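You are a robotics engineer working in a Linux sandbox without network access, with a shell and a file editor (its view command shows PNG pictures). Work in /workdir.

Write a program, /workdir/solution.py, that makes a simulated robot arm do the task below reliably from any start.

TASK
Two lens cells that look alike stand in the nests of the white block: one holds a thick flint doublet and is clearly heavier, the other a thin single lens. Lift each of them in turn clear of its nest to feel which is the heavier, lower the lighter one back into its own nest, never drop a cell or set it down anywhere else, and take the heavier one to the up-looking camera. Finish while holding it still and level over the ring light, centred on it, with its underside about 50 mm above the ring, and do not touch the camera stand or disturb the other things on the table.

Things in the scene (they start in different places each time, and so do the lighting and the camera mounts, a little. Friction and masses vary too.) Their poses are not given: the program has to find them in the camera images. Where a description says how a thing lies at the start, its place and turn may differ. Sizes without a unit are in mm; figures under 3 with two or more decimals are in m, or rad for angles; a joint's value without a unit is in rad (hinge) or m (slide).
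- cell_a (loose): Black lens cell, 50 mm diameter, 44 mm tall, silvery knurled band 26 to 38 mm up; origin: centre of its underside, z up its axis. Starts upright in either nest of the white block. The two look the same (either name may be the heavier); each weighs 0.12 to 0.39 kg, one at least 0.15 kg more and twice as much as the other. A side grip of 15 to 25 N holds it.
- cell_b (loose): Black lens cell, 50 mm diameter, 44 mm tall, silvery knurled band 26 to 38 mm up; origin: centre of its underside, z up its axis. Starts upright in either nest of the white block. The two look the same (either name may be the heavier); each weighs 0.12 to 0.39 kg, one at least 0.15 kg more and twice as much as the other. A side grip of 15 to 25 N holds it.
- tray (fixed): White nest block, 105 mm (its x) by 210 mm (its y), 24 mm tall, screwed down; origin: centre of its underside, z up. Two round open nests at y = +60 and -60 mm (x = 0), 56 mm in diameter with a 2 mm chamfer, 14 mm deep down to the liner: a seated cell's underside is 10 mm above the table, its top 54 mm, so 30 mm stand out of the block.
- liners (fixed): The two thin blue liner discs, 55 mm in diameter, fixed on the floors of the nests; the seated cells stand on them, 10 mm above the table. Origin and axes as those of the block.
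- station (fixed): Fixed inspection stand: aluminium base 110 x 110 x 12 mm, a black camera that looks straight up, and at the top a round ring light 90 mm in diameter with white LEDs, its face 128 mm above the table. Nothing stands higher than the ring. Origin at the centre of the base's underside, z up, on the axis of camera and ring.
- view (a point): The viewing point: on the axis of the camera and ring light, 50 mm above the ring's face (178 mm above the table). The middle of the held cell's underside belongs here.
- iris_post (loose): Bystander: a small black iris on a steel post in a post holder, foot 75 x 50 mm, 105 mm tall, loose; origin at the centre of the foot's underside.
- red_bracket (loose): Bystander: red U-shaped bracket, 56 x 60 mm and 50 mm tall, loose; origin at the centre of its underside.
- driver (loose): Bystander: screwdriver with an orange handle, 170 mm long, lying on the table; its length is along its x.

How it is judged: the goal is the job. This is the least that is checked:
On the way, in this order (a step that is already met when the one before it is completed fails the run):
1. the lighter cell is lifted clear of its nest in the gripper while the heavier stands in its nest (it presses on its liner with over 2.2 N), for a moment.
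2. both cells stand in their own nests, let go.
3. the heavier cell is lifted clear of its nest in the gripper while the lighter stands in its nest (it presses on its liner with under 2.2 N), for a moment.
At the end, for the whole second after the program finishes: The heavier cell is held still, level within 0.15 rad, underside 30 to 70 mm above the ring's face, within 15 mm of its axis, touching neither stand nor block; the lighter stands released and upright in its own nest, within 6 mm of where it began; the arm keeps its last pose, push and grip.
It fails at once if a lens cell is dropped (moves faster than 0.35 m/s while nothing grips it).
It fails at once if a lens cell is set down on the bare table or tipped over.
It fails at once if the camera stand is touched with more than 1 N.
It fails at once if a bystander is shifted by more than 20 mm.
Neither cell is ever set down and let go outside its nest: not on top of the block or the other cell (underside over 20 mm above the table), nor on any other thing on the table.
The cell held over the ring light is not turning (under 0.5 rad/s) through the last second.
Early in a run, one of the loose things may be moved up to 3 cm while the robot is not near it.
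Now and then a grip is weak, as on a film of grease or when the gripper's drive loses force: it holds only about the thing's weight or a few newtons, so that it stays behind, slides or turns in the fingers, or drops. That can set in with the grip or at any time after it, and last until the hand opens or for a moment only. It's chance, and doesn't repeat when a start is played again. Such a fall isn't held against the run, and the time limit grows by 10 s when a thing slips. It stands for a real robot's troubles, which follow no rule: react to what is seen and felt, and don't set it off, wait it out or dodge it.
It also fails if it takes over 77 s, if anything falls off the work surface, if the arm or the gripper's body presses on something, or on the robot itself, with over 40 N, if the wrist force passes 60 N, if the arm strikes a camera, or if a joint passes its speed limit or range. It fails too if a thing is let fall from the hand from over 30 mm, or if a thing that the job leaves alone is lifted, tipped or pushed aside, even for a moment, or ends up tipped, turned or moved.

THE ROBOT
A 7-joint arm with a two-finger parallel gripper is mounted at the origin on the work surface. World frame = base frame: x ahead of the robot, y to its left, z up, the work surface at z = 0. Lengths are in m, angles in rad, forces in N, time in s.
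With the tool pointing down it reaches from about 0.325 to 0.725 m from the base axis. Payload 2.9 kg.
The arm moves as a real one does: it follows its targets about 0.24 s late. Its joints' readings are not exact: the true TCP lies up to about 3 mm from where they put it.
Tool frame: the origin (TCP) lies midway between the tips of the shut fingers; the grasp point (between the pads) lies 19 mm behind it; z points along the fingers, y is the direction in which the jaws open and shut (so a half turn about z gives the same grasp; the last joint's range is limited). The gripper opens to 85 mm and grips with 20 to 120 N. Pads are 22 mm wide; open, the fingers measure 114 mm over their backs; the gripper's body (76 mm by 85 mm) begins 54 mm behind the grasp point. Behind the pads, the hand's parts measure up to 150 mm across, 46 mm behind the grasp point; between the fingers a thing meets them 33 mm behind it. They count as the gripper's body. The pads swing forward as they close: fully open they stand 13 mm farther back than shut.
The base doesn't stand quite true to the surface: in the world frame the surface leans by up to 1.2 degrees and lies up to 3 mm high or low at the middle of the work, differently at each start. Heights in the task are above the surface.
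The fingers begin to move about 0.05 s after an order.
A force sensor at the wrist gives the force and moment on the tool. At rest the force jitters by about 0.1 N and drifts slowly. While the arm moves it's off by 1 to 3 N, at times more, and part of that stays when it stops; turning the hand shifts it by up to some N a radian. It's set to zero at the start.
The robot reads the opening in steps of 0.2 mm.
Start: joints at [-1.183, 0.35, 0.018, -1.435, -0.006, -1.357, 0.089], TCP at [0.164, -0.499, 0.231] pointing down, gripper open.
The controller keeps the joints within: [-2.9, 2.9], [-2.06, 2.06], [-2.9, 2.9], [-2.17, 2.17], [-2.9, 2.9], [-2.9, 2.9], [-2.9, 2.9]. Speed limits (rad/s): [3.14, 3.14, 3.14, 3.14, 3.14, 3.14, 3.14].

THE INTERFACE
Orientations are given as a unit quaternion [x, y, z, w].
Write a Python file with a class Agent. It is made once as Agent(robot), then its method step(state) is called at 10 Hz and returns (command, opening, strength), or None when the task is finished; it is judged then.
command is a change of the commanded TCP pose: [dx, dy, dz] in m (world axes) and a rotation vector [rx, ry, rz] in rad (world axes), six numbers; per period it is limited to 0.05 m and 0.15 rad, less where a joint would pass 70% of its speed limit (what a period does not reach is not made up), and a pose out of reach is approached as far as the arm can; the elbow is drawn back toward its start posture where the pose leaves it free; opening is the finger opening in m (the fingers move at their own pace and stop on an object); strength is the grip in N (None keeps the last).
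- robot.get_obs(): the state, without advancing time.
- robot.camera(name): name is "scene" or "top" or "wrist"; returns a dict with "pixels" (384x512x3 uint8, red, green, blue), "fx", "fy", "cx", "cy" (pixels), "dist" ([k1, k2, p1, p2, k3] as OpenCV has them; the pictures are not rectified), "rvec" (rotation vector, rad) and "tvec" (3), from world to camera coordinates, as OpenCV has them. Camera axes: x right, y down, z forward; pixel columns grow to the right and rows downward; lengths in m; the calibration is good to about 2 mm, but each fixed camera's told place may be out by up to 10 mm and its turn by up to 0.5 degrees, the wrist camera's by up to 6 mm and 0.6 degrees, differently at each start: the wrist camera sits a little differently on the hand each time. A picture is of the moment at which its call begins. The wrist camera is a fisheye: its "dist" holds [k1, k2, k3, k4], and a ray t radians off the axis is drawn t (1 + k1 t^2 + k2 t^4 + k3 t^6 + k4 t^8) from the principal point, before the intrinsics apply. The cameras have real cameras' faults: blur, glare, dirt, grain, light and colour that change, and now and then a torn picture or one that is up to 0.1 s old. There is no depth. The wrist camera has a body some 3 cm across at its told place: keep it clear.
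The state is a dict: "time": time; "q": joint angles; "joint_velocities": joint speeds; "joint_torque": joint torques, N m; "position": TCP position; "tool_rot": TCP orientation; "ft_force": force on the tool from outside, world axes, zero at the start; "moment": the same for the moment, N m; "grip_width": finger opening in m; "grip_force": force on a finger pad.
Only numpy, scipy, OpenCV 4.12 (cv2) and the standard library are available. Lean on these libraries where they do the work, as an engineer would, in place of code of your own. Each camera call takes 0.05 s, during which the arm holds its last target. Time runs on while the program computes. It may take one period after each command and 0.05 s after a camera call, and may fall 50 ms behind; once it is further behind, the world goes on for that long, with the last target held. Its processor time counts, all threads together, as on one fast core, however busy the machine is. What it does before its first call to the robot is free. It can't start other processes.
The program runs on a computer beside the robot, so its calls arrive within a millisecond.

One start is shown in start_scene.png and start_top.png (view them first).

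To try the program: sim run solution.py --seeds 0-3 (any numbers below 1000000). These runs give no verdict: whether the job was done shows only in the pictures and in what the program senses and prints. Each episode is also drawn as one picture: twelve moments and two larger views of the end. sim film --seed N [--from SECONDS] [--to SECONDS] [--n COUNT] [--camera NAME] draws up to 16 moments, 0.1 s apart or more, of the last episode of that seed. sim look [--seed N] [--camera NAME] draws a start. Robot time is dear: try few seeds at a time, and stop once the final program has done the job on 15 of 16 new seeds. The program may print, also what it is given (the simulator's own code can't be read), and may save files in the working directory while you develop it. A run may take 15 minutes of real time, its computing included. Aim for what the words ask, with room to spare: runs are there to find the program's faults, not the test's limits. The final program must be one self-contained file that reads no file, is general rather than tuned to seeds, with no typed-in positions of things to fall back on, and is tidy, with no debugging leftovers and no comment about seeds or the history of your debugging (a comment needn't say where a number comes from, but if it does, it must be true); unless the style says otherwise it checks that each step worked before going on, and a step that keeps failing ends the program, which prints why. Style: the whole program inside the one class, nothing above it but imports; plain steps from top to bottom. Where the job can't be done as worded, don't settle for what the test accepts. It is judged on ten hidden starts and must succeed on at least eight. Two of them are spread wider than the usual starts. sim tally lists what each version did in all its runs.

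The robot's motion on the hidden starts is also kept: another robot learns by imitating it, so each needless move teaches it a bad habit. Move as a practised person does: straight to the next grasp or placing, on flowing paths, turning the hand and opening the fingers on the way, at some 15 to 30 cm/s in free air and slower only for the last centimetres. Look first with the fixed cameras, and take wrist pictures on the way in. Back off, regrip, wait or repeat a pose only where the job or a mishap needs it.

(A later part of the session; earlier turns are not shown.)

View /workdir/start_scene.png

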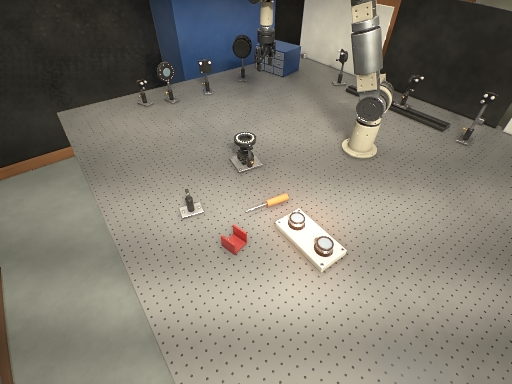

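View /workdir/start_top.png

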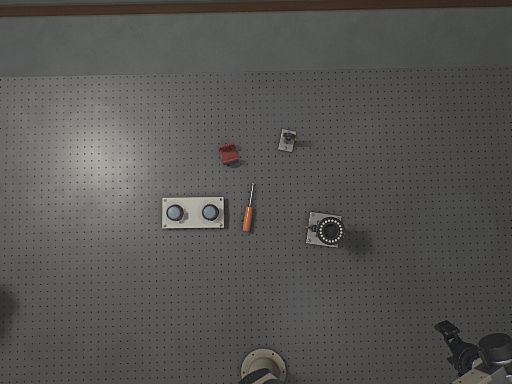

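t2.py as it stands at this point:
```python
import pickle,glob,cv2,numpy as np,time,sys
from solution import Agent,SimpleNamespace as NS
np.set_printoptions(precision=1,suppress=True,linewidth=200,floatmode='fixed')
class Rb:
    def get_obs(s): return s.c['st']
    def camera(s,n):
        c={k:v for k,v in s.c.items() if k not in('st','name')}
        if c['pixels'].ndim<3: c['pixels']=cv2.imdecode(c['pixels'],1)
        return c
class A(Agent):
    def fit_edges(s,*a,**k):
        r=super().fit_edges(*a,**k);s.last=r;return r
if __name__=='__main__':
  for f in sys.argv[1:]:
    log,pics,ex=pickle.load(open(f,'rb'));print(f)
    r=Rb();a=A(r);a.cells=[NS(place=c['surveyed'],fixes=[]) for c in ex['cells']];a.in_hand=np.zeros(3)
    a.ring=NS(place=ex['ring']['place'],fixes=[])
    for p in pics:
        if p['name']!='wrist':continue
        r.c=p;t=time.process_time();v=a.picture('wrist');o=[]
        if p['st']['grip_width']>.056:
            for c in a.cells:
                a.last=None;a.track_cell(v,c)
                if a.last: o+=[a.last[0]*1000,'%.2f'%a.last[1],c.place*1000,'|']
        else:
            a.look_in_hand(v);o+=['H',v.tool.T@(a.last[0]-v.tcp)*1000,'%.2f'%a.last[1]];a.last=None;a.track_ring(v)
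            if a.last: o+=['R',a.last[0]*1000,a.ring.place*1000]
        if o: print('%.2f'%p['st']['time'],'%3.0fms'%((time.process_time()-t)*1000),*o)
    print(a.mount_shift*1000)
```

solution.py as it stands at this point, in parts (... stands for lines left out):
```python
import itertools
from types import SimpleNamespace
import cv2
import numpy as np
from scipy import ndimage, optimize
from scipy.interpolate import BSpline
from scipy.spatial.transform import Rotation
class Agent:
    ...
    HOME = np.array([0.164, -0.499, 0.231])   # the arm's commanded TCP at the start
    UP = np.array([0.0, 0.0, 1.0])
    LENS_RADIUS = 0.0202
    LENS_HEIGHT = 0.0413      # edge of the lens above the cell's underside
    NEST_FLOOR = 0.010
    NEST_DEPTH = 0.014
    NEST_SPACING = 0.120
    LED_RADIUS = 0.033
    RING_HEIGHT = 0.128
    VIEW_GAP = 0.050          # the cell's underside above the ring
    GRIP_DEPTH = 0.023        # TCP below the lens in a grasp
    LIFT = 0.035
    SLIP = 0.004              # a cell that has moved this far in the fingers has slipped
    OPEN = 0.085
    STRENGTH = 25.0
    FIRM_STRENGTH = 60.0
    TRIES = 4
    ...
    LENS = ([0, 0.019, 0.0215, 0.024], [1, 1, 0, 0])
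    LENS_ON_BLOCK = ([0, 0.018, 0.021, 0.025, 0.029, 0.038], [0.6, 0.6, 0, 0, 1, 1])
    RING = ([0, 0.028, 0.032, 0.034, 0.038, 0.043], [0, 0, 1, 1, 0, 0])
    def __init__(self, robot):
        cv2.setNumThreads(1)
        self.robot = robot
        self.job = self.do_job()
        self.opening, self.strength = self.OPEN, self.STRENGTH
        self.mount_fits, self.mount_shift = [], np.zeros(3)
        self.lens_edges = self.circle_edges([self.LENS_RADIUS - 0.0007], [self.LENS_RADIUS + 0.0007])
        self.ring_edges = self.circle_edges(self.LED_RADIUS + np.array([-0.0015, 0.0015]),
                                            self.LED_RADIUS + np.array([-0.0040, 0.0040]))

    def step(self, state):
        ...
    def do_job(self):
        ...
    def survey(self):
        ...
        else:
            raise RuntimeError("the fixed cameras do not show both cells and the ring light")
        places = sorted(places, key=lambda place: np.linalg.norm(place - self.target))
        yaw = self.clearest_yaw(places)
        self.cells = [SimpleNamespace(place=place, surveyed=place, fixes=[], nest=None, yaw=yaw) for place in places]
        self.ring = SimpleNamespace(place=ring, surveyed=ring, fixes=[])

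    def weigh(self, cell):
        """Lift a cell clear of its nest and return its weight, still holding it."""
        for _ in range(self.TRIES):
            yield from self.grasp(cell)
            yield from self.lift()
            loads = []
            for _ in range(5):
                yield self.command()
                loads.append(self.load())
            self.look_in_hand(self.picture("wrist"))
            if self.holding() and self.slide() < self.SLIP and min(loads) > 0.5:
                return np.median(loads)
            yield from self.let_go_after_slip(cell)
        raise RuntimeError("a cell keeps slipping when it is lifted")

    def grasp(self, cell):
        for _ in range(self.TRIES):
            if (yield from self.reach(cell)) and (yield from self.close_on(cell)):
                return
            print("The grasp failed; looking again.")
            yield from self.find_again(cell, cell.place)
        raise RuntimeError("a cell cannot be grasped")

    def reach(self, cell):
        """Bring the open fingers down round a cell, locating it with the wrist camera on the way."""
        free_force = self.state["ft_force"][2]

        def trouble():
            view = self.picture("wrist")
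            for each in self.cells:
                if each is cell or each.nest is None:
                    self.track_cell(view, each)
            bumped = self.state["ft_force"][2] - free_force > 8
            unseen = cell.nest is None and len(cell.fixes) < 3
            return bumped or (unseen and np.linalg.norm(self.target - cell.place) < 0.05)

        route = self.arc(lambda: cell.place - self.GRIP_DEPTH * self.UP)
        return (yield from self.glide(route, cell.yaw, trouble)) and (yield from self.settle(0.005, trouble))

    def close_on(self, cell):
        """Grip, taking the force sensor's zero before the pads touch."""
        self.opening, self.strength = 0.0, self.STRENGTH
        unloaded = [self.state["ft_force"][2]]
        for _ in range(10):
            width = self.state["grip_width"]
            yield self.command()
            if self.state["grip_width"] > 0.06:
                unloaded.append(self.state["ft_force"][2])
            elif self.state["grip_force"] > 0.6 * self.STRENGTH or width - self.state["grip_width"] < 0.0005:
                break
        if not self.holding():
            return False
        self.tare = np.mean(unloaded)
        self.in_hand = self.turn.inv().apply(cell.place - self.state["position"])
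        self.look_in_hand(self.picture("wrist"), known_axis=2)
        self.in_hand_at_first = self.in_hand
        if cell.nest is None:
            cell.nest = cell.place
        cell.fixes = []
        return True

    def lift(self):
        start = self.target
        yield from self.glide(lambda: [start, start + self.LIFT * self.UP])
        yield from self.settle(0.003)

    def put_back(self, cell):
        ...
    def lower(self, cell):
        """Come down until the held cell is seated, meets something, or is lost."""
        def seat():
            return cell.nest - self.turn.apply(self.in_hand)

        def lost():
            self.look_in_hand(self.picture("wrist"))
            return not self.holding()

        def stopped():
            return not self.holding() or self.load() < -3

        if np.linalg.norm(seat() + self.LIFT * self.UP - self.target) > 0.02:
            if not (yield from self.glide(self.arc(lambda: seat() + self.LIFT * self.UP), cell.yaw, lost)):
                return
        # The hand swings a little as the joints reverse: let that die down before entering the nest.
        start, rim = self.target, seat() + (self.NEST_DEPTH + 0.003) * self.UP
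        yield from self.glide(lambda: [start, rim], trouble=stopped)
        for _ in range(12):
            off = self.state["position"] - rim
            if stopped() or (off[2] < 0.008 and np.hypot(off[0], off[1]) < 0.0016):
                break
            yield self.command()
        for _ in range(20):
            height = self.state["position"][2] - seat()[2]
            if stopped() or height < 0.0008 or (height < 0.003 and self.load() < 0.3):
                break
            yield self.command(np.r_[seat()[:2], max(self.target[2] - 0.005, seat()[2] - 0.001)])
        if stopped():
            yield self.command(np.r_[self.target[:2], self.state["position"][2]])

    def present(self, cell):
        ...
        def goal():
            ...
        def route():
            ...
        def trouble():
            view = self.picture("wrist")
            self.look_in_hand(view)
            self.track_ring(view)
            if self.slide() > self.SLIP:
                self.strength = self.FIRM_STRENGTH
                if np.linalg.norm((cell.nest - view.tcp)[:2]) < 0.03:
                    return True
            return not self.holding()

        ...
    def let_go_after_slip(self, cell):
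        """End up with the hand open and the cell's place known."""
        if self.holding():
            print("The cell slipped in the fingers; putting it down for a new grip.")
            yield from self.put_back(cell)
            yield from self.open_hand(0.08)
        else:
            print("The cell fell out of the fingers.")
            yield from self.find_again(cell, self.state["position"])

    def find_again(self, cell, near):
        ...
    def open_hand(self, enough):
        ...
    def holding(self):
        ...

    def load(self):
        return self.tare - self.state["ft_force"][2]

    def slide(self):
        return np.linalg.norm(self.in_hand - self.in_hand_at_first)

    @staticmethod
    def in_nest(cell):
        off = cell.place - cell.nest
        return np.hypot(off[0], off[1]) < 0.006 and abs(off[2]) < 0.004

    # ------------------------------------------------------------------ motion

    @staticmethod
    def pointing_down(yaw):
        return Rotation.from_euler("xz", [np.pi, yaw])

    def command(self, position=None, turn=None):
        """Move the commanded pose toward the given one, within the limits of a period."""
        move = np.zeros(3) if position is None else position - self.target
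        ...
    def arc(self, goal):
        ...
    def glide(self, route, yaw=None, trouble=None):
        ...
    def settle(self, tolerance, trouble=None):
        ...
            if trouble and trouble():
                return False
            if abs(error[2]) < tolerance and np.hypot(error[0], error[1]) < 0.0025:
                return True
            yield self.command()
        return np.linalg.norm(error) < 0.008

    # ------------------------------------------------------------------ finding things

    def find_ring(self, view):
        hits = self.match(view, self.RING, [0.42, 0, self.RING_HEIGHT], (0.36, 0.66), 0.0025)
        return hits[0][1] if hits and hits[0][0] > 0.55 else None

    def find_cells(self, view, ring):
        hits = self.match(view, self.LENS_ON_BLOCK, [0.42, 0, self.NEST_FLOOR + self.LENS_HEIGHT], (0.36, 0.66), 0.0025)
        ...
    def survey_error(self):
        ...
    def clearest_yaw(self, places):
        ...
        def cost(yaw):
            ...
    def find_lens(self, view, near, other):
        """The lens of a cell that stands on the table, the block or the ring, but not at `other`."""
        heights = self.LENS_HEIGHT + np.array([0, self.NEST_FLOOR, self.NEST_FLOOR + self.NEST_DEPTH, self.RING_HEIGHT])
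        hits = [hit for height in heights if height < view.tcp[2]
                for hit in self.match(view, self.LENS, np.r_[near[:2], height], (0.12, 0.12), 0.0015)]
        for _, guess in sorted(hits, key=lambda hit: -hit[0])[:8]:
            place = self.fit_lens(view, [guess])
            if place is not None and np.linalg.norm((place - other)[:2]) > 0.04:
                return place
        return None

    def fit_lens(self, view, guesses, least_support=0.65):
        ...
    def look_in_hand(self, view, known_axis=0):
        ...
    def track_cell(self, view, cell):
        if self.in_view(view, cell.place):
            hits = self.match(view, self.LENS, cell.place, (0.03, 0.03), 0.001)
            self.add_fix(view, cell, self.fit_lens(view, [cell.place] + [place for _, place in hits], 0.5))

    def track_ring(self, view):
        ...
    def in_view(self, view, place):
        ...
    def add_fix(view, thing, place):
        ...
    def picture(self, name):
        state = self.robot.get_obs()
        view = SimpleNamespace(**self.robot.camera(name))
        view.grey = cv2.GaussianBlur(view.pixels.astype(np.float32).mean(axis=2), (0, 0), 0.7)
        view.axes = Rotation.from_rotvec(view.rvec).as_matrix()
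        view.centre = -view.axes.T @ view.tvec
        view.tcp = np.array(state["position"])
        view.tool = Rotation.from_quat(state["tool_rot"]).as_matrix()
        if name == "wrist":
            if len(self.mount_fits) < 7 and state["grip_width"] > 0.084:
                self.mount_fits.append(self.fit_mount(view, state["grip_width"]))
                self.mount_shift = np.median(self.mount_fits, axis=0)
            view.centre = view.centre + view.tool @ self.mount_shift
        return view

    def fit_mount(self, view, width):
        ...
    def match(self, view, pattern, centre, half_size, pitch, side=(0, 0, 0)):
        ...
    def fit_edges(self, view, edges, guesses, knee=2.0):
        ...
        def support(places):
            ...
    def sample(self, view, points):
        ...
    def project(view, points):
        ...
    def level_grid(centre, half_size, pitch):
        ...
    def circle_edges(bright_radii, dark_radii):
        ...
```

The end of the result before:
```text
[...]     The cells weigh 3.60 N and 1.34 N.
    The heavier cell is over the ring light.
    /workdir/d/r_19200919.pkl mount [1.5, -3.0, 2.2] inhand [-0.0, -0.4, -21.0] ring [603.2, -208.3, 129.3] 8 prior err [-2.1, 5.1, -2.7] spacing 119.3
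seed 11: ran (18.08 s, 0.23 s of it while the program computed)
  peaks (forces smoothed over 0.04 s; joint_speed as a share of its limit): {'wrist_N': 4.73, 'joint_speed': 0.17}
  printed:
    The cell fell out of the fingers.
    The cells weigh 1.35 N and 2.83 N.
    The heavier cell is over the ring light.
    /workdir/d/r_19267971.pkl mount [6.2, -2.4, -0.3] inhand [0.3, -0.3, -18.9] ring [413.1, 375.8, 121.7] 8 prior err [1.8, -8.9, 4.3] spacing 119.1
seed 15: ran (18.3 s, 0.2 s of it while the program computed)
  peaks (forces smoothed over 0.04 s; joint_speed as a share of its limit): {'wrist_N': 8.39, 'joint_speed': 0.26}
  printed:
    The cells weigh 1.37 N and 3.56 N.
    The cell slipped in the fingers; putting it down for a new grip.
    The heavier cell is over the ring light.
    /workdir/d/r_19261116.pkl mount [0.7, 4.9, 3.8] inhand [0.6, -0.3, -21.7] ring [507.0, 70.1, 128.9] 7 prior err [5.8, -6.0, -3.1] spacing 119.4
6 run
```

```bash
cd /workdir; cat > ev.py <<'E'
import pickle,sys,numpy as np
np.set_printoptions(precision=1,suppress=True,linewidth=200,floatmode='fixed')
for f in sys.argv[1:]:
    log=pickle.load(open(f,'rb'))[0];print(f);shown=-1
    for i,l in enumerate(log):
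        bad=lambda l:('let_go' in l['ph'] or 'find_again' in l['ph'])
        if bad(l) and not bad(log[i-1]):
            for l in log[max(i-14,shown+1):i+4]: print('%.2f'%l['time'],l['position']*1000,(l['cmd']-l['position'])*1000,l['ft_force'],'%.1f %.1f'%(l['grip_width']*1000,l['grip_force']),l['ih']*1000,l['ph'])
            shown=i+3;print()
E
python3 ev.py d/r_19216438.pkl d/r_19208562.pkl d/r_19199983.pkl d/r_19267971.pkl d/r_19261116.pkl
```

```text
d/r_19216438.pkl
0.00 [ 169.1 -496.7  228.2] [6.7 3.7 0.1] [0.0 0.0 0.0] 85.4 0.0 [0.0 0.0 0.0] weigh/grasp/reach/glide
0.41 [ 169.0 -496.8  228.3] [30.4 15.8 -5.5] [-0.4 -0.1 -0.2] 85.0 0.0 [0.0 0.0 0.0] weigh/grasp/reach/glide
0.56 [ 170.8 -497.3  228.3] [ 63.7  34.2 -14.5] [-0.0 -0.1  0.5] 85.0 0.0 [0.0 0.0 0.0] weigh/grasp/reach/glide
0.71 [ 179.2 -490.6  225.9] [ 91.6  45.9 -22.4] [-1.4  0.0  1.1] 85.0 0.0 [0.0 0.0 0.0] weigh/grasp/reach/glide
0.86 [ 213.9 -475.1  219.2] [ 92.9  48.8 -27.5] [2.4 0.0 0.3] 85.0 0.0 [0.0 0.0 0.0] weigh/grasp/reach/glide
1.01 [ 252.4 -455.9  210.9] [ 89.6  47.4 -33.4] [0.9 0.9 0.9] 85.0 0.0 [0.0 0.0 0.0] weigh/grasp/reach/glide
1.16 [ 285.0 -439.3  203.8] [ 90.1  47.7 -45.7] [-1.2 -0.8  1.0] 85.0 0.0 [0.0 0.0 0.0] weigh/grasp/reach/glide
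1.31 [ 321.5 -419.8  191.8] [ 70.5  36.8 -65.8] [ 0.3 -0.7 -0.5] 85.0 0.0 [0.0 0.0 0.0] weigh/grasp/reach/glide
1.46 [ 355.5 -402.2  175.5] [ 36.5  19.2 -83.0] [ 1.1  1.4 -1.0] 85.0 0.0 [0.0 0.0 0.0] weigh/grasp/reach/glide
1.61 [ 379.7 -389.5  150.0] [ 12.3   6.5 -57.5] [0.9 0.7 0.4] 85.0 0.0 [0.0 0.0 0.0] weigh/grasp/find_again/glide
1.76 [ 391.6 -383.3  120.1] [  0.4   0.3 -27.6] [ 0.6 -0.9 -1.2] 85.0 0.0 [0.0 0.0 0.0] weigh/grasp/find_again/settle
1.86 [ 395.1 -380.7  107.5] [ -3.1  -2.3 -15.0] [ 0.4  0.2 -0.8] 85.0 0.0 [0.0 0.0 0.0] weigh/grasp/find_again/settle
1.96 [ 395.1 -380.6  100.4] [-3.1 -2.4 -7.9] [-0.4  0.2 -0.2] 85.0 0.0 [0.0 0.0 0.0] weigh/grasp/find_again/settle

11.56 [ 443.9 -298.7   43.8] [-41.3 -65.1  31.4] [0.9 0.5 0.2] 85.0 0.0 [ -1.1  -0.3 -21.7] grasp/reach/glide
11.71 [ 433.3 -318.7   63.3] [-44.5 -64.9  -2.2] [-0.2  0.8  0.9] 85.0 0.0 [ -1.1  -0.3 -21.7] grasp/reach/glide
11.86 [ 415.8 -344.5   71.3] [-32.5 -47.2 -29.5] [ 0.1 -0.9  0.6] 85.0 0.0 [ -1.1  -0.3 -21.7] grasp/reach/glide
12.01 [ 399.1 -367.7   70.9] [-17.1 -25.6 -44.3] [-0.7 -0.2  1.2] 85.0 0.0 [ -1.1  -0.3 -21.7] grasp/reach/glide
12.16 [ 387.2 -386.3   57.5] [ -5.1  -7.1 -34.6] [-0.4 -0.1 -0.2] 85.0 0.0 [ -1.1  -0.3 -21.7] grasp/reach/glide
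12.31 [ 385.6 -393.1   41.5] [ -3.5  -0.4 -18.6] [ 0.2  0.0 -0.0] 85.0 0.0 [ -1.1  -0.3 -21.7] grasp/reach/settle
12.46 [ 383.7 -392.9   30.2] [-1.7 -0.5 -7.3] [ 0.0 -0.4 -0.1] 85.0 0.0 [ -1.1  -0.3 -21.7] grasp/reach/settle
12.61 [ 384.1 -391.7   25.7] [-2.1 -1.7 -2.8] [-0.2 -0.5 -0.2] 85.0 0.0 [ -1.1  -0.3 -21.7] grasp/reach/settle
12.76 [ 382.9 -392.5   24.1] [-0.8 -1.0 -1.3] [-0.0 -0.1  0.2] 85.0 0.0 [ -1.1  -0.3 -21.7] grasp/close_on
12.91 [ 382.1 -393.0   23.5] [-0.1 -0.4 -0.7] [-0.2  0.1  0.0] 79.4 0.0 [ -1.1  -0.3 -21.7] grasp/close_on
13.01 [ 381.8 -393.1   23.3] [ 0.2 -0.3 -0.5] [-0.1  0.1  0.0] 65.8 0.0 [ -1.1  -0.3 -21.7] grasp/close_on
13.11 [ 381.7 -393.2   23.2] [ 0.3 -0.2 -0.4] [ 0.0 -0.0  0.1] 51.1 0.0 [ -1.1  -0.3 -21.7] grasp/close_on
13.21 [ 381.7 -393.3   23.5] [ 0.4  0.1 12.9] [-0.0  0.3  4.0] 48.9 27.3 [  0.3  -0.3 -21.8] present/glide
13.41 [ 381.7 -393.2   23.1] [ 0.7  1.8 40.1] [-0.5 -0.8 -0.0] 49.7 6.9 [  0.3  -0.3 -22.1] present/glide
13.56 [ 379.1 -391.2   24.8] [ 3.4 -0.9 32.4] [-0.4 -0.6 -1.0] 49.8 2.0 [  0.3   0.4 -14.3] let_go_after_slip/put_back/lower/glide
13.71 [ 378.5 -390.8   43.3] [ 4.0 -2.1  6.6] [-0.7 -0.7  0.5] 49.5 1.4 [  0.3   0.4 -14.3] let_go_after_slip/put_back/lower/glide
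13.81 [ 381.2 -390.8   51.8] [ 1.3 -2.1  0.0] [0.7 0.6 0.8] 34.4 0.0 [  0.3   0.4 -14.3] let_go_after_slip/put_back/lower
13.91 [ 381.0 -391.4   52.7] [ 1.5 -1.5 -0.9] [-0.2 -0.0 -0.2] 18.4 0.0 [ 0.3  2.3 11.4] let_go_after_slip/put_back/find_again/open_hand

d/r_19208562.pkl
11.82 [ 518.4 -245.1   74.4] [-23.7 -79.1  -0.1] [ 0.9 -0.4  1.2] 85.0 0.0 [ -0.2  -0.5 -21.3] grasp/reach/glide
11.97 [ 509.5 -276.4   84.8] [-17.7 -57.8 -30.0] [ 0.9 -0.3  2.4] 85.0 0.0 [ -0.2  -0.5 -21.3] grasp/reach/glide
12.12 [ 499.3 -307.8   84.3] [ -7.1 -27.1 -44.8] [ 0.6 -1.9  1.2] 85.0 0.0 [ -0.2  -0.5 -21.3] grasp/reach/glide
12.27 [ 493.2 -324.4   69.3] [ -1.3 -10.9 -34.3] [ 0.2 -0.3  0.6] 85.0 0.0 [ -0.2  -0.5 -21.3] grasp/reach/glide
12.42 [ 493.5 -332.0   53.5] [ -1.7  -3.4 -18.6] [-0.0 -1.2  0.4] 85.0 0.0 [ -0.2  -0.5 -21.3] grasp/reach/settle
12.57 [ 494.3 -334.6   43.4] [-2.5 -0.7 -8.4] [ 0.4 -0.4  0.5] 85.0 0.0 [ -0.2  -0.5 -21.3] grasp/reach/settle
12.72 [ 493.0 -334.7   38.1] [-1.2 -0.7 -3.2] [ 0.4 -0.1  0.8] 85.0 0.0 [ -0.2  -0.5 -21.3] grasp/close_on
12.87 [ 492.3 -334.7   36.3] [-0.5 -0.6 -1.4] [ 0.7 -0.2  0.8] 79.4 0.0 [ -0.2  -0.5 -21.3] grasp/close_on
12.97 [ 492.0 -334.8   35.8] [-0.1 -0.5 -0.8] [ 0.6 -0.3  1.0] 65.8 0.0 [ -0.2  -0.5 -21.3] grasp/close_on
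13.07 [ 491.5 -335.3   35.7] [ 0.3 -0.1 -0.7] [-0.4 -1.7  2.4] 51.1 0.7 [ -0.2  -0.5 -21.3] grasp/close_on
13.17 [ 491.5 -335.5   35.9] [ 0.3  0.3 12.6] [0.8 0.3 5.6] 48.9 27.1 [  0.3  -0.4 -21.5] present/glide
13.37 [ 491.5 -335.5   35.9] [ 0.8  1.8 39.5] [0.8 0.1 5.8] 48.9 27.1 [  0.3  -0.4 -21.5] present/glide
13.52 [ 489.4 -334.3   36.2] [ 4.8  6.7 79.2] [ 0.5 -0.9 -3.3] 48.9 26.6 [  0.3  -0.4 -21.6] present/glide
13.67 [ 488.9 -333.2   54.6] [  9.5  19.5 100.0] [-0.0  0.7 -2.6] 48.9 26.9 [  0.3  -0.4 -21.7] present/glide
13.82 [ 489.8 -330.0   85.5] [ 4.3  2.7 67.3] [ 1.1 -1.1 -3.5] 48.9 26.9 [  0.3  -0.5 -21.7] let_go_after_slip/put_back/lower/glide
14.02 [ 494.6 -320.0  130.6] [ -3.6 -17.0  -9.3] [-0.3  0.2 -0.3] 48.0 64.1 [  0.3  -0.5 -21.4] let_go_after_slip/put_back/lower/glide
14.17 [ 497.6 -316.8  143.9] [ -6.6 -20.2 -48.2] [ 1.8  0.9 -1.2] 48.0 64.1 [  0.3  -0.5 -21.4] let_go_after_slip/put_back/lower/glide
14.32 [ 495.5 -328.8  140.0] [ -4.5  -8.1 -61.6] [ 0.7 -0.2 -1.6] 48.0 64.1 [  0.3  -0.4 -21.3] let_go_after_slip/put_back/lower/glide

d/r_19199983.pkl
6.64 [352.0 252.7  57.1] [-1.0 -1.5 -4.6] [-0.1 -0.9 -1.4] 48.9 26.3 [  2.5  -0.4 -21.1] put_back/lower
6.74 [351.4 252.1  54.9] [-0.4 -0.9 -7.4] [-0.6 -1.5 -1.3] 48.9 26.3 [  2.5  -0.4 -21.1] put_back/lower
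6.84 [351.1 251.8  53.8] [ -0.1  -0.7 -11.3] [-0.2 -1.3 -1.5] 48.9 26.3 [  2.5  -0.4 -21.1] put_back/lower
6.94 [350.9 251.7  51.7] [  0.1  -0.5 -14.2] [-0.4 -0.8 -1.6] 48.9 26.3 [  2.5  -0.4 -21.1] put_back/lower
7.04 [350.7 251.5  48.2] [  0.2  -0.4 -13.7] [-0.1 -0.9 -1.3] 48.9 26.3 [  2.5  -0.4 -21.1] put_back/lower
7.14 [350.6 251.4  43.9] [ 0.4 -0.3 -9.4] [-0.7 -1.1 -1.5] 48.9 26.3 [  2.5  -0.4 -21.1] put_back/lower
7.24 [350.5 251.3  39.9] [ 0.5 -0.2 -5.4] [-0.4 -1.1 -1.4] 48.9 26.3 [  2.5  -0.4 -21.1] put_back/lower
7.34 [350.5 251.3  37.3] [ 0.5 -0.1 -2.8] [-0.7 -1.0 -1.4] 48.9 26.3 [  2.5  -0.4 -21.1] put_back/lower
7.44 [350.4 251.2  35.9] [ 0.6 -0.0 -1.4] [-0.4 -1.2 -1.3] 48.9 26.3 [  2.5  -0.4 -21.1] put_back/open_hand
7.59 [349.8 250.7  34.8] [ 1.2  0.4 -0.3] [-0.6 -1.4 -0.4] 54.9 0.0 [  2.5  -0.4 -21.1] put_back/open_hand
7.69 [349.4 250.3  34.4] [ 2.0  2.1 13.6] [-0.5 -1.1 -0.3] 69.2 0.0 [  2.5  -0.4 -21.1] weigh/grasp/reach/glide
7.84 [348.8 249.8  33.9] [ 6.9 15.2 36.9] [-0.8 -1.4 -0.6] 85.0 0.0 [  2.5  -0.4 -21.1] weigh/grasp/reach/glide
7.99 [349.3 250.8  38.5] [18.5 49.7 44.6] [-0.1 -1.4 -1.1] 85.0 0.0 [  2.5  -0.4 -21.1] weigh/grasp/reach/glide
8.14 [352.5 257.7  54.6] [26.1 74.6 25.3] [ 0.2 -1.7 -0.4] 85.0 0.0 [  2.5  -0.4 -21.1] weigh/grasp/reach/glide
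8.29 [362.5 278.2  72.5] [18.1 59.8  7.4] [ 0.4 -1.0  0.9] 85.0 0.0 [  2.5  -0.4 -21.1] weigh/grasp/find_again/glide
8.44 [372.0 308.4  79.3] [12.4 41.0  0.6] [ 0.4 -0.2  0.1] 85.0 0.0 [  2.5  -0.4 -21.1] weigh/grasp/find_again/glide
8.54 [375.7 322.6  80.5] [11.8 35.7 -0.6] [ 0.1 -0.4 -0.0] 85.0 0.0 [  2.5  -0.4 -21.1] weigh/grasp/find_again/glide
8.64 [379.4 333.8  81.0] [10.1 30.6 -1.1] [-0.1 -0.3 -0.0] 85.0 0.0 [  2.5  -0.4 -21.1] weigh/grasp/find_again/glide

10.29 [386.4 368.5  36.5] [ 0.4 -0.1 -0.6] [-0.7 -0.7  0.1] 51.1 0.9 [  2.5  -0.4 -21.1] weigh/grasp/close_on
10.39 [386.5 368.4  36.8] [ 0.3 -0.1  5.2] [ 0.1 -0.6  3.4] 48.9 27.0 [  0.4  -0.4 -21.5] weigh/lift/glide
10.54 [386.5 368.4  36.7] [ 0.3 -0.1 17.2] [0.8 0.2 5.7] 48.9 27.3 [  0.4  -0.4 -21.5] weigh/lift/glide
10.64 [386.3 368.3  36.7] [ 0.4  0.1 26.9] [1.6 0.8 4.6] 48.9 27.2 [  0.4  -0.4 -21.5] weigh/lift/glide
10.74 [383.5 365.9  37.6] [ 3.2  2.5 32.8] [ 1.2  0.3 -6.0] 48.9 26.6 [  0.4  -0.4 -21.5] weigh/lift/glide
10.84 [384.0 366.2  46.4] [ 2.8  2.1 24.5] [ 0.2 -0.5 -3.9] 48.9 26.7 [  0.4  -0.4 -21.5] weigh/lift/glide
10.94 [384.7 367.0  56.3] [ 2.1  1.4 14.6] [-0.3 -1.1 -3.1] 48.9 26.7 [  0.4  -0.4 -21.5] weigh/lift/settle
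11.04 [385.6 367.8  63.6] [1.2 0.5 7.3] [-0.3 -0.8 -2.2] 48.9 26.7 [  0.4  -0.4 -21.5] weigh/lift/settle
11.14 [385.8 368.1  67.4] [1.0 0.3 3.5] [ 0.1 -0.6 -3.3] 48.9 26.7 [  0.4  -0.4 -21.5] weigh/lift/settle
11.24 [385.9 368.2  69.3] [0.8 0.2 1.7] [-0.1 -1.0 -3.5] 48.9 26.7 [  0.4  -0.4 -21.5] weigh
11.34 [386.0 368.3  70.2] [0.7 0.1 0.7] [-0.2 -1.1 -3.5] 48.9 26.7 [  0.4  -0.4 -21.5] weigh
11.44 [386.1 368.3  70.7] [0.6 0.0 0.3] [-0.3 -1.0 -3.5] 48.9 26.7 [  0.4  -0.4 -21.5] weigh
11.54 [386.2 368.4  70.9] [ 0.6 -0.0  0.0] [-0.3 -1.1 -3.5] 48.9 26.7 [  0.4  -0.4 -21.5] weigh
11.64 [386.3 368.4  71.1] [ 0.5 -0.1 -0.2] [-0.3 -0.9 -3.3] 48.9 26.7 [  0.4  -0.4 -21.5] weigh
11.74 [386.3 368.5  71.4] [ 0.4 -0.4 -6.4] [-0.6 -0.9 -2.6] 48.9 25.6 [  0.4  -0.3 -16.3] let_go_after_slip/put_back/lower/glide
11.94 [386.3 368.6  71.6] [  0.4  -0.7 -11.7] [-0.4 -1.0 -3.3] 47.6 64.5 [  0.4  -0.3 -16.3] let_go_after_slip/put_back/lower/glide
12.04 [386.5 368.6  71.6] [  0.3  -0.7 -11.7] [-0.6 -1.2 -3.6] 47.6 64.5 [  0.4  -0.3 -16.3] let_go_after_slip/put_back/lower
12.14 [388.3 370.4  70.7] [ -1.6  -2.5 -10.9] [ 0.1 -0.3 -2.9] 47.6 64.5 [  0.4  -0.3 -16.3] let_go_after_slip/put_back/lower

d/r_19267971.pkl
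8.33 [ 592.4 -219.1   26.3] [ 0.6  0.2 -0.6] [ 0.3 -0.4  0.9] 65.8 0.0 [  1.0  -0.5 -22.6] weigh/grasp/close_on
8.43 [ 592.3 -219.8   26.3] [ 0.7  0.9 -0.5] [0.1 1.0 2.9] 51.1 1.0 [  1.0  -0.5 -22.6] weigh/grasp/close_on
8.53 [ 592.5 -220.1   26.6] [0.5 1.2 5.2] [0.3 0.3 1.9] 48.9 26.6 [ -0.7  -0.1 -22.0] weigh/lift/glide
8.68 [ 592.4 -220.1   26.5] [ 0.5  1.2 17.2] [-0.1  0.2  1.6] 48.9 26.6 [ -0.7  -0.1 -22.0] weigh/lift/glide
8.78 [ 592.5 -220.1   26.6] [ 0.5  1.2 26.8] [ 0.1  0.1 -1.4] 48.9 26.4 [ -0.7  -0.1 -22.0] weigh/lift/glide
8.88 [ 591.0 -219.8   28.5] [ 2.0  0.9 31.7] [ 0.6 -0.6 -2.0] 48.9 26.2 [ -0.7  -0.1 -22.0] weigh/lift/glide
8.98 [ 590.6 -220.4   36.6] [ 2.3  1.5 24.1] [ 0.1  0.1 -1.9] 48.7 26.2 [ -0.7  -0.1 -22.0] weigh/lift/glide
9.08 [ 591.6 -220.5   46.8] [ 1.4  1.6 14.0] [-0.3 -0.3 -0.9] 48.0 26.0 [ -0.7  -0.1 -22.0] weigh/lift/settle
9.18 [ 592.7 -220.2   54.7] [0.2 1.3 6.1] [ 0.6 -0.6  1.8] 35.3 0.0 [ -0.7  -0.1 -22.0] weigh/lift/settle
9.28 [ 592.7 -219.4   58.1] [0.2 0.5 2.6] [ 0.3 -0.0  1.0] 19.3 0.0 [ -0.7  -0.1 -22.0] weigh
9.38 [ 592.6 -219.0   59.6] [0.4 0.1 1.1] [0.2 0.1 0.8] 3.3 0.0 [ -0.7  -0.1 -22.0] weigh
9.48 [ 592.5 -218.8   60.3] [ 0.4 -0.1  0.4] [0.1 0.1 0.8] 0.0 0.0 [ -0.7  -0.1 -22.0] weigh
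9.58 [ 592.5 -218.8   60.6] [ 0.5 -0.2  0.1] [ 0.1 -0.1  0.8] 0.0 0.0 [ -0.7  -0.1 -22.0] weigh
9.68 [ 592.5 -218.7   60.8] [ 0.5 -0.2 -0.1] [ 0.1 -0.1  0.8] 0.0 0.0 [ -0.7  -0.1 -22.0] weigh
9.78 [ 592.5 -218.7   60.9] [ 0.5 -0.2 -0.2] [ 0.1 -0.0  0.9] 0.0 0.0 [ -0.7  -0.1 -22.0] weigh/let_go_after_slip/find_again/open_hand
9.93 [ 592.5 -218.8   61.0] [ 0.4 -0.1 -0.3] [-0.0  0.1  1.0] 6.0 0.0 [ -0.7  -0.1 -22.0] weigh/let_go_after_slip/find_again/open_hand
10.03 [ 592.5 -218.8   61.1] [ 0.4 -0.1 -0.4] [-0.0  0.0  1.0] 20.8 0.0 [ -0.7  -0.1 -22.0] weigh/let_go_after_slip/find_again/open_hand
10.13 [ 592.5 -218.8   61.2] [ 0.4 -0.1 -0.4] [0.2 0.1 1.0] 35.7 0.0 [ -0.7  -0.1 -22.0] weigh/let_go_after_slip/find_again/open_hand

d/r_19261116.pkl
9.05 [ 678.3 -122.9   38.4] [ 2.3  0.0 25.8] [-0.9 -0.4 -2.6] 48.9 26.5 [ -0.0  -0.1 -20.2] weigh/lift/glide
9.15 [ 679.4 -123.6   49.2] [ 1.2  0.7 15.0] [-0.1 -0.0 -2.3] 48.9 26.6 [ -0.0  -0.1 -20.2] weigh/lift/settle
9.25 [ 680.0 -123.8   57.0] [0.7 0.9 7.3] [-0.6  0.1 -1.8] 48.9 26.6 [ -0.0  -0.1 -20.2] weigh/lift/settle
9.35 [ 679.9 -123.7   60.8] [0.7 0.8 3.5] [-0.2 -0.1 -2.4] 48.9 26.6 [ -0.0  -0.1 -20.2] weigh/lift/settle
9.45 [ 680.0 -123.2   62.6] [0.7 0.3 1.7] [-0.8  0.1 -2.6] 48.9 26.6 [ -0.0  -0.1 -20.2] weigh
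9.55 [ 680.0 -122.8   63.5] [ 0.6 -0.1  0.8] [-0.5 -0.2 -2.5] 48.9 26.6 [ -0.0  -0.1 -20.2] weigh
9.65 [ 680.2 -122.4   63.9] [ 0.5 -0.5  0.3] [-0.6  0.0 -2.5] 48.9 26.6 [ -0.0  -0.1 -20.2] weigh
9.75 [ 680.3 -122.1   64.2] [ 0.4 -0.8  0.1] [-0.6 -0.3 -2.5] 48.9 26.6 [ -0.0  -0.1 -20.2] weigh
9.85 [ 680.3 -121.9   64.3] [ 0.3 -1.0 -0.0] [-0.4  0.2 -2.5] 48.9 26.6 [ -0.0  -0.1 -20.2] weigh
9.95 [ 680.3 -122.4   64.4] [ 0.3 -0.4 13.3] [-0.5 -0.0 -2.5] 48.9 26.6 [ -0.0  -0.1 -20.1] present/glide
10.15 [ 680.1 -122.6   64.7] [-0.4  0.7 40.1] [-0.6 -0.3 -2.7] 48.9 26.6 [ -0.0  -0.1 -20.1] present/glide
10.30 [ 679.8 -123.0   71.5] [-2.3  3.6 61.0] [-0.8 -0.1 -2.9] 48.9 26.5 [ -0.0  -0.2 -20.1] present/glide
10.45 [ 679.7 -121.5   89.7] [-6.5  6.8 70.0] [-0.2 -1.2 -2.2] 48.9 26.6 [ -0.0  -0.2 -20.1] present/glide
10.60 [ 679.1 -118.2  114.1] [-14.6  13.1  70.2] [-0.4  0.3 -1.6] 48.9 26.6 [ -0.0  -0.3 -20.1] present/glide
10.75 [ 676.2 -115.1  140.6] [-3.0  0.7 38.4] [ 0.0 -0.3 -2.2] 48.9 26.6 [ -0.0  -0.4 -20.1] let_go_after_slip/put_back/lower/glide
10.95 [ 669.0 -106.7  172.6] [ 11.6 -15.8 -23.3] [-0.7  0.6 -1.3] 47.8 64.4 [ -0.0  -0.4 -19.8] let_go_after_slip/put_back/lower/glide
11.10 [ 669.8 -108.5  181.2] [ 10.7 -14.0 -63.3] [-1.2  0.5 -2.0] 47.8 64.4 [ -0.0  -0.5 -19.7] let_go_after_slip/put_back/lower/glide
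11.25 [ 675.4 -115.0  169.0] [  5.1  -7.4 -77.1] [-0.8  1.7 -2.5] 47.8 64.5 [ -0.0  -0.4 -19.7] let_go_after_slip/put_back/lower/glide
```

```bash
cd /workdir; cat > t3.py <<'E'
from t2 import *
out=[]
for f,t0 in [('d/r_19208562.pkl',13.82),('d/r_19261116.pkl',10.75)]:
    log,pics,ex=pickle.load(open(f,'rb'));r=Rb();a=A(r);a.mount_shift=ex['mount'];a.mount_fits=[0]*9
    for p in pics:
        if abs(p['st']['time']-t0)<.1:
            r.c=p;v=a.picture('wrist');a.in_hand=np.array([0,0,-.021]);a.look_in_hand(v);print(p['st']['time'],a.in_hand*1000,a.last[1]);out.append(v.pixels)
cv2.imwrite('m.png',np.hstack(out)[:,:,::-1])
for f in ['d/r_19216438.pkl','d/r_19199983.pkl','d/r_19200919.pkl','d/r_19267971.pkl']:
    log,pics,ex=pickle.load(open(f,'rb'));r=Rb();a=A(r);print(f,ex['cells'][0]['nest']*1000);c=NS(place=ex['cells'][0]['surveyed'],fixes=[])
    for p in pics[1:]:
        if p['st']['grip_width']<.08:break
        r.c=p;v=a.picture('wrist')
        if a.in_view(v,c.place):
            h=a.match(v,a.LENS,c.place,(.03,.03),.001);a.track_cell(v,c)
            print('%.2f'%p['st']['time'],v.tcp*1000,['%.2f'%x[0] for x in h],a.last[0]*1000,'%.2f'%a.last[1])
E
python3 t3.py
```

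View /workdir/m.png

```text
13.8167 [ 0.0  0.8 -6.8] 0.9977033138275146
13.8667 [  0.0  -0.5 -21.1] 0.9970566034317017
10.75 [ 0.0  0.0 -4.2] 0.9968514442443848
10.8 [  0.0  -0.5 -20.1] 0.9966657757759094
d/r_19216438.pkl [ 382.5 -393.6   45.3]
0.86 [ 213.9 -475.1  219.2] ['0.71', '0.52', '0.47'] [ 381.0 -396.0   41.8] 0.32
1.01 [ 252.4 -455.9  210.9] ['0.70', '0.51', '0.49'] [ 379.0 -398.4   48.1] 0.34
1.16 [ 285.0 -439.3  203.8] ['0.75', '0.47', '0.45', '0.41'] [ 378.7 -399.1   51.0] 0.56
1.31 [ 321.5 -419.8  191.8] ['0.74', '0.46', '0.39', '0.38', '0.38'] [ 381.4 -395.0   40.3] 0.52
1.46 [ 355.5 -402.2  175.5] ['0.68', '0.46', '0.45'] [ 382.1 -393.8   38.6] 0.39
1.61 [ 379.7 -389.5  150.0] ['0.81', '0.45', '0.44'] [ 381.0 -394.1   39.7] 0.43
2.06 [ 393.6 -382.0   96.8] ['0.77', '0.44', '0.42'] [ 382.5 -393.6   45.4] 0.83
2.11 [ 392.9 -382.6   95.7] ['0.86', '0.32'] [ 382.6 -393.6   45.5] 0.84
2.26 [ 391.8 -383.8   93.9] ['0.93', '0.31'] [ 382.8 -393.7   46.2] 0.97
2.41 [ 390.0 -385.2   86.5] ['0.92', '0.31'] [ 382.6 -393.6   45.5] 0.97
2.56 [ 387.5 -387.7   69.5] ['0.85'] [ 382.6 -393.7   46.0] 0.94
2.71 [ 385.0 -390.3   50.0] ['0.81', '0.31'] [ 382.7 -393.7   46.2] 0.93
2.86 [ 382.9 -392.4   34.1] ['0.76', '0.33', '0.31'] [ 382.5 -393.7   45.8] 0.91
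3.01 [ 381.4 -394.3   26.9] ['0.73', '0.44', '0.31'] [ 382.6 -393.7   45.6] 0.92
d/r_19199983.pkl [352.7 253.1  56.6]
2.89 [304.5  59.2 180.9] ['0.70', '0.36', '0.32'] [354.7 248.9  55.9] 0.51
3.04 [314.9  97.9 175.6] ['0.76', '0.32', '0.30'] [354.0 247.3  63.1] 0.62
3.19 [324.9 136.4 169.5] ['0.79', '0.32'] [353.9 248.3  66.4] 0.75
3.34 [334.7 174.8 162.0] ['0.79', '0.43', '0.39'] [353.8 251.9  58.5] 0.71
3.49 [344.0 211.6 152.5] ['0.87', '0.38', '0.37'] [354.3 254.3  63.2] 0.76
3.64 [349.2 234.4 132.0] ['0.89', '0.34', '0.34'] [353.6 253.4  61.7] 0.87
3.79 [352.9 247.2 107.8] ['0.87', '0.33'] [353.1 253.7  60.5] 0.95
3.94 [354.8 248.7  82.5] ['0.77', '0.32'] [352.8 253.4  58.0] 0.96
4.09 [355.2 250.1  61.9] ['0.73'] [352.7 253.1  56.7] 0.97
4.24 [353.6 252.8  47.3] ['0.73'] [352.4 252.8  55.9] 0.99
4.39 [353.2 253.3  40.1] ['0.73', '0.31'] [352.0 252.7  55.0] 1.00
d/r_19200919.pkl [623.2 153.4  51.5]
3.03 [533.4  10.7 179.1] ['0.84', '0.42', '0.39', '0.32'] [623.5 152.5  51.6] 0.54
3.18 [558.1  44.1 173.2] ['0.83', '0.44', '0.40'] [623.5 152.3  52.1] 0.59
3.33 [583.0  77.9 166.1] ['0.85', '0.44', '0.43', '0.31'] [623.9 152.0  54.6] 0.68
3.48 [607.0 111.0 155.8] ['0.85', '0.52', '0.34'] [624.9 153.7  51.9] 0.67
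3.63 [616.2 138.0 135.1] ['0.91', '0.39', '0.32'] [624.4 153.2  55.1] 0.83
3.78 [622.7 152.7 109.4] ['0.88', '0.32'] [623.6 153.8  52.5] 0.95
3.93 [625.4 150.9  82.6] ['0.64', '0.31'] [623.2 153.3  50.8] 0.91
4.08 [626.0 149.5  59.9] ['0.65', '0.32'] [623.2 153.4  51.4] 0.85
4.23 [624.5 151.5  41.9] ['0.65', '0.33', '0.31'] [623.1 153.4  51.5] 0.95
4.38 [624.2 151.9  33.5] ['0.65', '0.36', '0.32'] [623.1 153.5  51.4] 0.97
4.53 [623.3 152.6  30.2] ['0.66', '0.38'] [623.1 153.4  51.3] 0.98
d/r_19267971.pkl [ 494.3 -285.2   50.0]
1.33 [ 308.9 -401.7  204.7] ['0.86', '0.33', '0.31'] [ 491.2 -289.6   50.2] 0.71
1.48 [ 343.3 -378.5  200.0] ['0.83', '0.31'] [ 492.4 -288.1   49.6] 0.69
1.63 [ 377.4 -354.6  191.4] ['0.86', '0.42'] [ 493.5 -287.0   48.6] 0.70
1.78 [ 408.6 -329.3  178.6] ['0.89'] [ 494.0 -286.7   49.7] 0.71
1.93 [ 445.9 -309.4  164.9] ['0.87'] [ 494.9 -287.5   54.7] 0.72
2.08 [ 474.7 -292.3  141.5] ['0.87'] [ 496.3 -286.5   59.4] 0.85
2.23 [ 491.9 -284.7  114.4] ['0.86'] [ 496.4 -285.9   57.1] 0.90
2.38 [ 496.7 -281.5   85.0] ['0.88', '0.42'] [ 494.4 -285.5   51.7] 0.96
2.53 [ 498.0 -280.4   60.5] ['0.87'] [ 494.3 -285.3   51.1] 0.99
2.68 [ 496.7 -281.8   41.8] ['0.86', '0.35'] [ 494.4 -285.1   50.4] 1.00
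2.83 [ 494.5 -285.0   32.7] ['0.86', '0.34', '0.32'] [ 494.5 -285.0   50.3] 1.00
2.98 [ 492.5 -288.6   29.6] ['0.86', '0.35', '0.33', '0.31'] [ 494.3 -285.1   49.5] 1.00
3.13 [ 490.5 -289.8   28.1] ['0.85', '0.35', '0.30', '0.30'] [ 494.2 -285.1   49.5] 1.00
3.28 [ 491.9 -286.0   27.1] ['0.84', '0.34', '0.31'] [ 494.1 -285.2   49.2] 1.00
```

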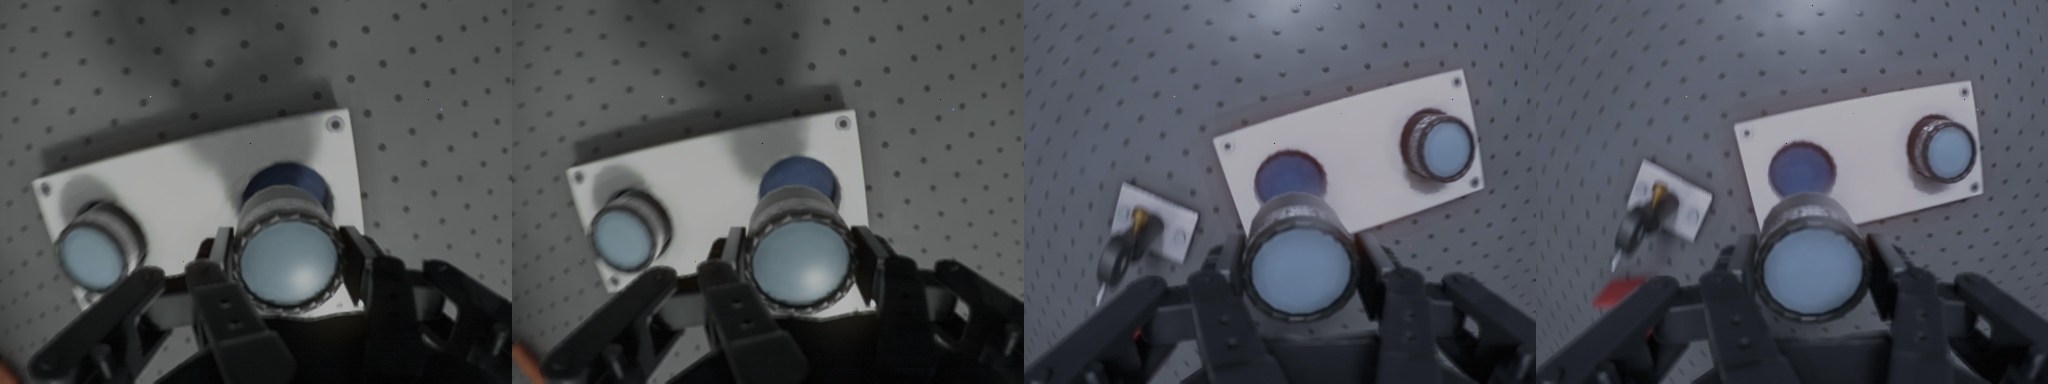

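```bash
cd /workdir; python3 - <<'E'
s=open('solution.py').read()
def rep(a,b):
    global s
    assert s.count(a)==1,a
    s=s.replace(a,b)
rep('''        self.mount_fits, self.mount_shift = [], np.zeros(3)
''','''        self.told_mount, self.mount_fits, self.mount_shift = None, [], np.zeros(3)
''')
rep('''        view.tcp = np.array(state["position"])
        view.tool = Rotation.from_quat(state["tool_rot"]).as_matrix()
        if name == "wrist":
''','''        if name == "wrist":
            # A picture may be older than the state, so the hand's pose is derived from the camera's.
            if self.told_mount is None:
                tool = Rotation.from_quat(state["tool_rot"]).as_matrix()
                self.told_mount = view.axes @ tool, (view.centre - state["position"]) @ tool
            view.tool = view.axes.T @ self.told_mount[0]
            view.tcp = view.centre - view.tool @ self.told_mount[1]
''')
rep('''            self.add_fix(view, cell, self.fit_lens(view, [cell.place] + [place for _, place in hits], 0.5))
''','''            guesses = [cell.place] + [place for _, place in hits]
            likely = hits and hits[0][0] > 0.6      # then an edge smeared by motion will do
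            self.add_fix(view, cell, self.fit_lens(view, guesses, 0.3 if likely else 0.65))
''')
a=s.index('    def weigh(');b=s.index('    def close_on(')
s=s[:a]+'''    def weigh(self, cell):
        """Lift a cell clear of its nest and return its weight, still holding it."""
        for _ in range(self.TRIES):
            yield from self.grasp(cell)
            yield from self.lift()
            loads = []
            while len(loads) < 5 and self.holding():
                yield self.command()
                loads.append(self.load())
            self.look_in_hand(self.picture("wrist"))
            if self.holding() and not self.slipping() and min(loads) > 0.5:
                return np.median(loads)
            yield from self.let_go_after_slip(cell)
        raise RuntimeError("a cell keeps slipping when it is lifted")

    def grasp(self, cell):
        for _ in range(self.TRIES):
            if (yield from self.reach(cell)) and (yield from self.close_on(cell)):
                if not self.slipping():
                    return
                print("The grip is weak; gripping again.")
                yield from self.open_hand(0.06)
            else:
                print("The cell is not where it was expected; looking again.")
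                yield from self.find_again(cell, cell.place)
        raise RuntimeError("a cell cannot be grasped")

    def reach(self, cell):
        """Bring the open fingers down round a cell, locating it with the wrist camera on the way."""
        free_force = self.state["ft_force"][2]
        nest_known = any(each.nest is not None for each in self.cells)
        if nest_known and cell.nest is None and len(cell.fixes) < 3:
            cell.place = cell.surveyed + self.survey_error()

        def bumped():
            return self.state["ft_force"][2] - free_force > 8

        def trouble():
            view = self.picture("wrist")
            for each in self.cells:
                if each is cell or each.nest is None:
                    self.track_cell(view, each)
            blind = not nest_known and len(cell.fixes) < 3
            return bumped() or (blind and np.linalg.norm(self.target - cell.place) < 0.05)

        route = self.arc(lambda: cell.place - self.GRIP_DEPTH * self.UP)
        if (yield from self.glide(route, cell.yaw, trouble)) and (yield from self.settle(0.005, trouble)):
            return True
        if bumped():
            yield from self.stop_pushing()
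        return False

'''+s[b:]
rep('''        yield from self.glide(lambda: [start, start + self.LIFT * self.UP])
        yield from self.settle(0.003)
''','''        yield from self.glide(lambda: [start, start + self.LIFT * self.UP])
        yield from self.settle(0.003, lambda: not self.holding())
''')
rep('''            yield self.command(np.r_[self.target[:2], self.state["position"][2]])
''','''            yield from self.stop_pushing()
''')
rep('''            if self.slide() > self.SLIP:
                self.strength = self.FIRM_STRENGTH
                if np.linalg.norm((cell.nest - view.tcp)[:2]) < 0.03:
                    return True
            return not self.holding()
''','''            if self.slide() > self.SLIP / 2:
                self.strength = self.FIRM_STRENGTH
            over_nest = np.linalg.norm((cell.nest - view.tcp)[:2]) < 0.02
            return not self.holding() or (over_nest and self.slipping())
''')
rep('''            yield from self.put_back(cell)
            yield from self.open_hand(0.08)
''','''            yield from self.put_back(cell)
''')
rep('''    @staticmethod
    def in_nest(''','''    def slipping(self):
        return self.slide() > self.SLIP or self.state["grip_force"] < 0.4 * self.STRENGTH

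    @staticmethod
    def in_nest(''')
rep('''    # ------------------------------------------------------------------ finding things
''','''    def stop_pushing(self):
        yield self.command(np.r_[self.target[:2], self.state["position"][2]])

    # ------------------------------------------------------------------ finding things
''')
rep("if height < view.tcp[2]\n","if height < view.tcp[2] + self.GRIP_DEPTH + 0.005\n")
open('solution.py','w').write(s)
E
cat solution.py devtail.py > dev.py; sim run dev.py --seeds 100-107 | grep -v drawn
```

```text
seed 100: ran (13.94 s, 0.34 s of it while the program computed)
  peaks (forces smoothed over 0.04 s; joint_speed as a share of its limit): {'wrist_N': 7.02, 'joint_speed': 0.18}
  printed:
    The cells weigh 1.33 N and 3.72 N.
    The heavier cell is over the ring light.
    /workdir/d/r_19368737.pkl mount [5.3, -0.1, 1.8] inhand [-0.7, -0.2, -22.1] ring [561.9, 129.7, 127.8] 7 prior err [3.3, -4.4, -0.6] spacing 119.8
seed 101: ran (15.52 s, 0.42 s of it while the program computed)
  peaks (forces smoothed over 0.04 s; joint_speed as a share of its limit): {'wrist_N': 5.84, 'joint_speed': 0.19}
  printed:
    The cells weigh 1.40 N and 3.46 N.
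    The heavier cell is over the ring light.
    /workdir/d/r_19373075.pkl mount [3.6, -1.1, 2.7] inhand [1.1, -0.4, -19.0] ring [506.3, -208.1, 127.8] 8 prior err [-3.6, 5.9, -5.3] spacing 119.6
seed 102: ran (13.77 s, 0.38 s of it while the program computed)
  peaks (forces smoothed over 0.04 s; joint_speed as a share of its limit): {'wrist_N': 7.01, 'joint_speed': 0.19}
  printed:
    The cells weigh 1.30 N and 3.54 N.
    The heavier cell is over the ring light.
    /workdir/d/r_19369560.pkl mount [-0.8, 0.2, -5.1] inhand [0.5, -0.2, -22.6] ring [522.5, 228.3, 131.3] 9 prior err [-1.1, -3.5, -6.0] spacing 119.9
seed 103: ran (20.75 s, 0.45 s of it while the program computed)
  peaks (forces smoothed over 0.04 s; joint_speed as a share of its limit): {'wrist_N': 6.53, 'joint_speed': 0.21}
  printed:
    The cell fell out of the fingers.
    The cells weigh 3.40 N and 1.52 N.
    The heavier cell is over the ring light.
    /workdir/d/r_19390024.pkl mount [4.0, -3.4, 0.6] inhand [0.5, -0.5, -22.3] ring [587.4, -245.7, 125.2] 8 prior err [-0.2, 2.5, -0.3] spacing 119.8
seed 104: ran (20.92 s, 0.32 s of it while the program computed)
  peaks (forces smoothed over 0.04 s; joint_speed as a share of its limit): {'wrist_N': 13.93, 'joint_speed': 0.15}
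  printed:
    The cells weigh 3.31 N and 1.18 N.
    The cell slipped in the fingers; putting it down for a new grip.
    The heavier cell is over the ring light.
    /workdir/d/r_19416866.pkl mount [4.2, 0.9, 2.5] inhand [2.5, -0.8, -21.7] ring [487.5, 209.5, 130.6] 8 prior err [2.4, -9.7, -4.0] spacing 119.2
seed 105: ran (21.2 s, 0.3 s of it while the program computed)
  peaks (forces smoothed over 0.04 s; joint_speed as a share of its limit): {'wrist_N': 7.59, 'joint_speed': 0.17}
  printed:
    The cell fell out of the fingers.
    The cells weigh 3.47 N and 1.53 N.
    The heavier cell is over the ring light.
    /workdir/d/r_19417225.pkl mount [0.5, -5.7, 1.7] inhand [0.3, -0.5, -21.7] ring [569.5, 208.0, 133.0] 8 prior err [5.6, -8.7, -0.3] spacing 119.6
seed 106: ran (15.15 s, 0.35 s of it while the program computed)
  peaks (forces smoothed over 0.04 s; joint_speed as a share of its limit): {'wrist_N': 6.39, 'joint_speed': 0.17}
  printed:
    The cells weigh 1.34 N and 3.58 N.
    The heavier cell is over the ring light.
    /workdir/d/r_19406567.pkl mount [1.3, -1.1, 2.8] inhand [-0.1, 0.1, -20.4] ring [637.6, -180.9, 126.1] 8 prior err [-1.8, 6.0, 4.2] spacing 119.5
seed 107: ran (13.87 s, 0.28 s of it while the program computed)
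  peaks (forces smoothed over 0.04 s; joint_speed as a share of its limit): {'wrist_N': 6.17, 'joint_speed': 0.17}
  printed:
    The cells weigh 1.31 N and 3.51 N.
    The heavier cell is over the ring light.
    /workdir/d/r_19422573.pkl mount [1.4, -2.4, -0.8] inhand [-0.6, -0.4, -17.1] ring [499.3, 120.2, 127.1] 9 prior err [3.3, -5.2, 1.7] spacing 119.6
8 run
```

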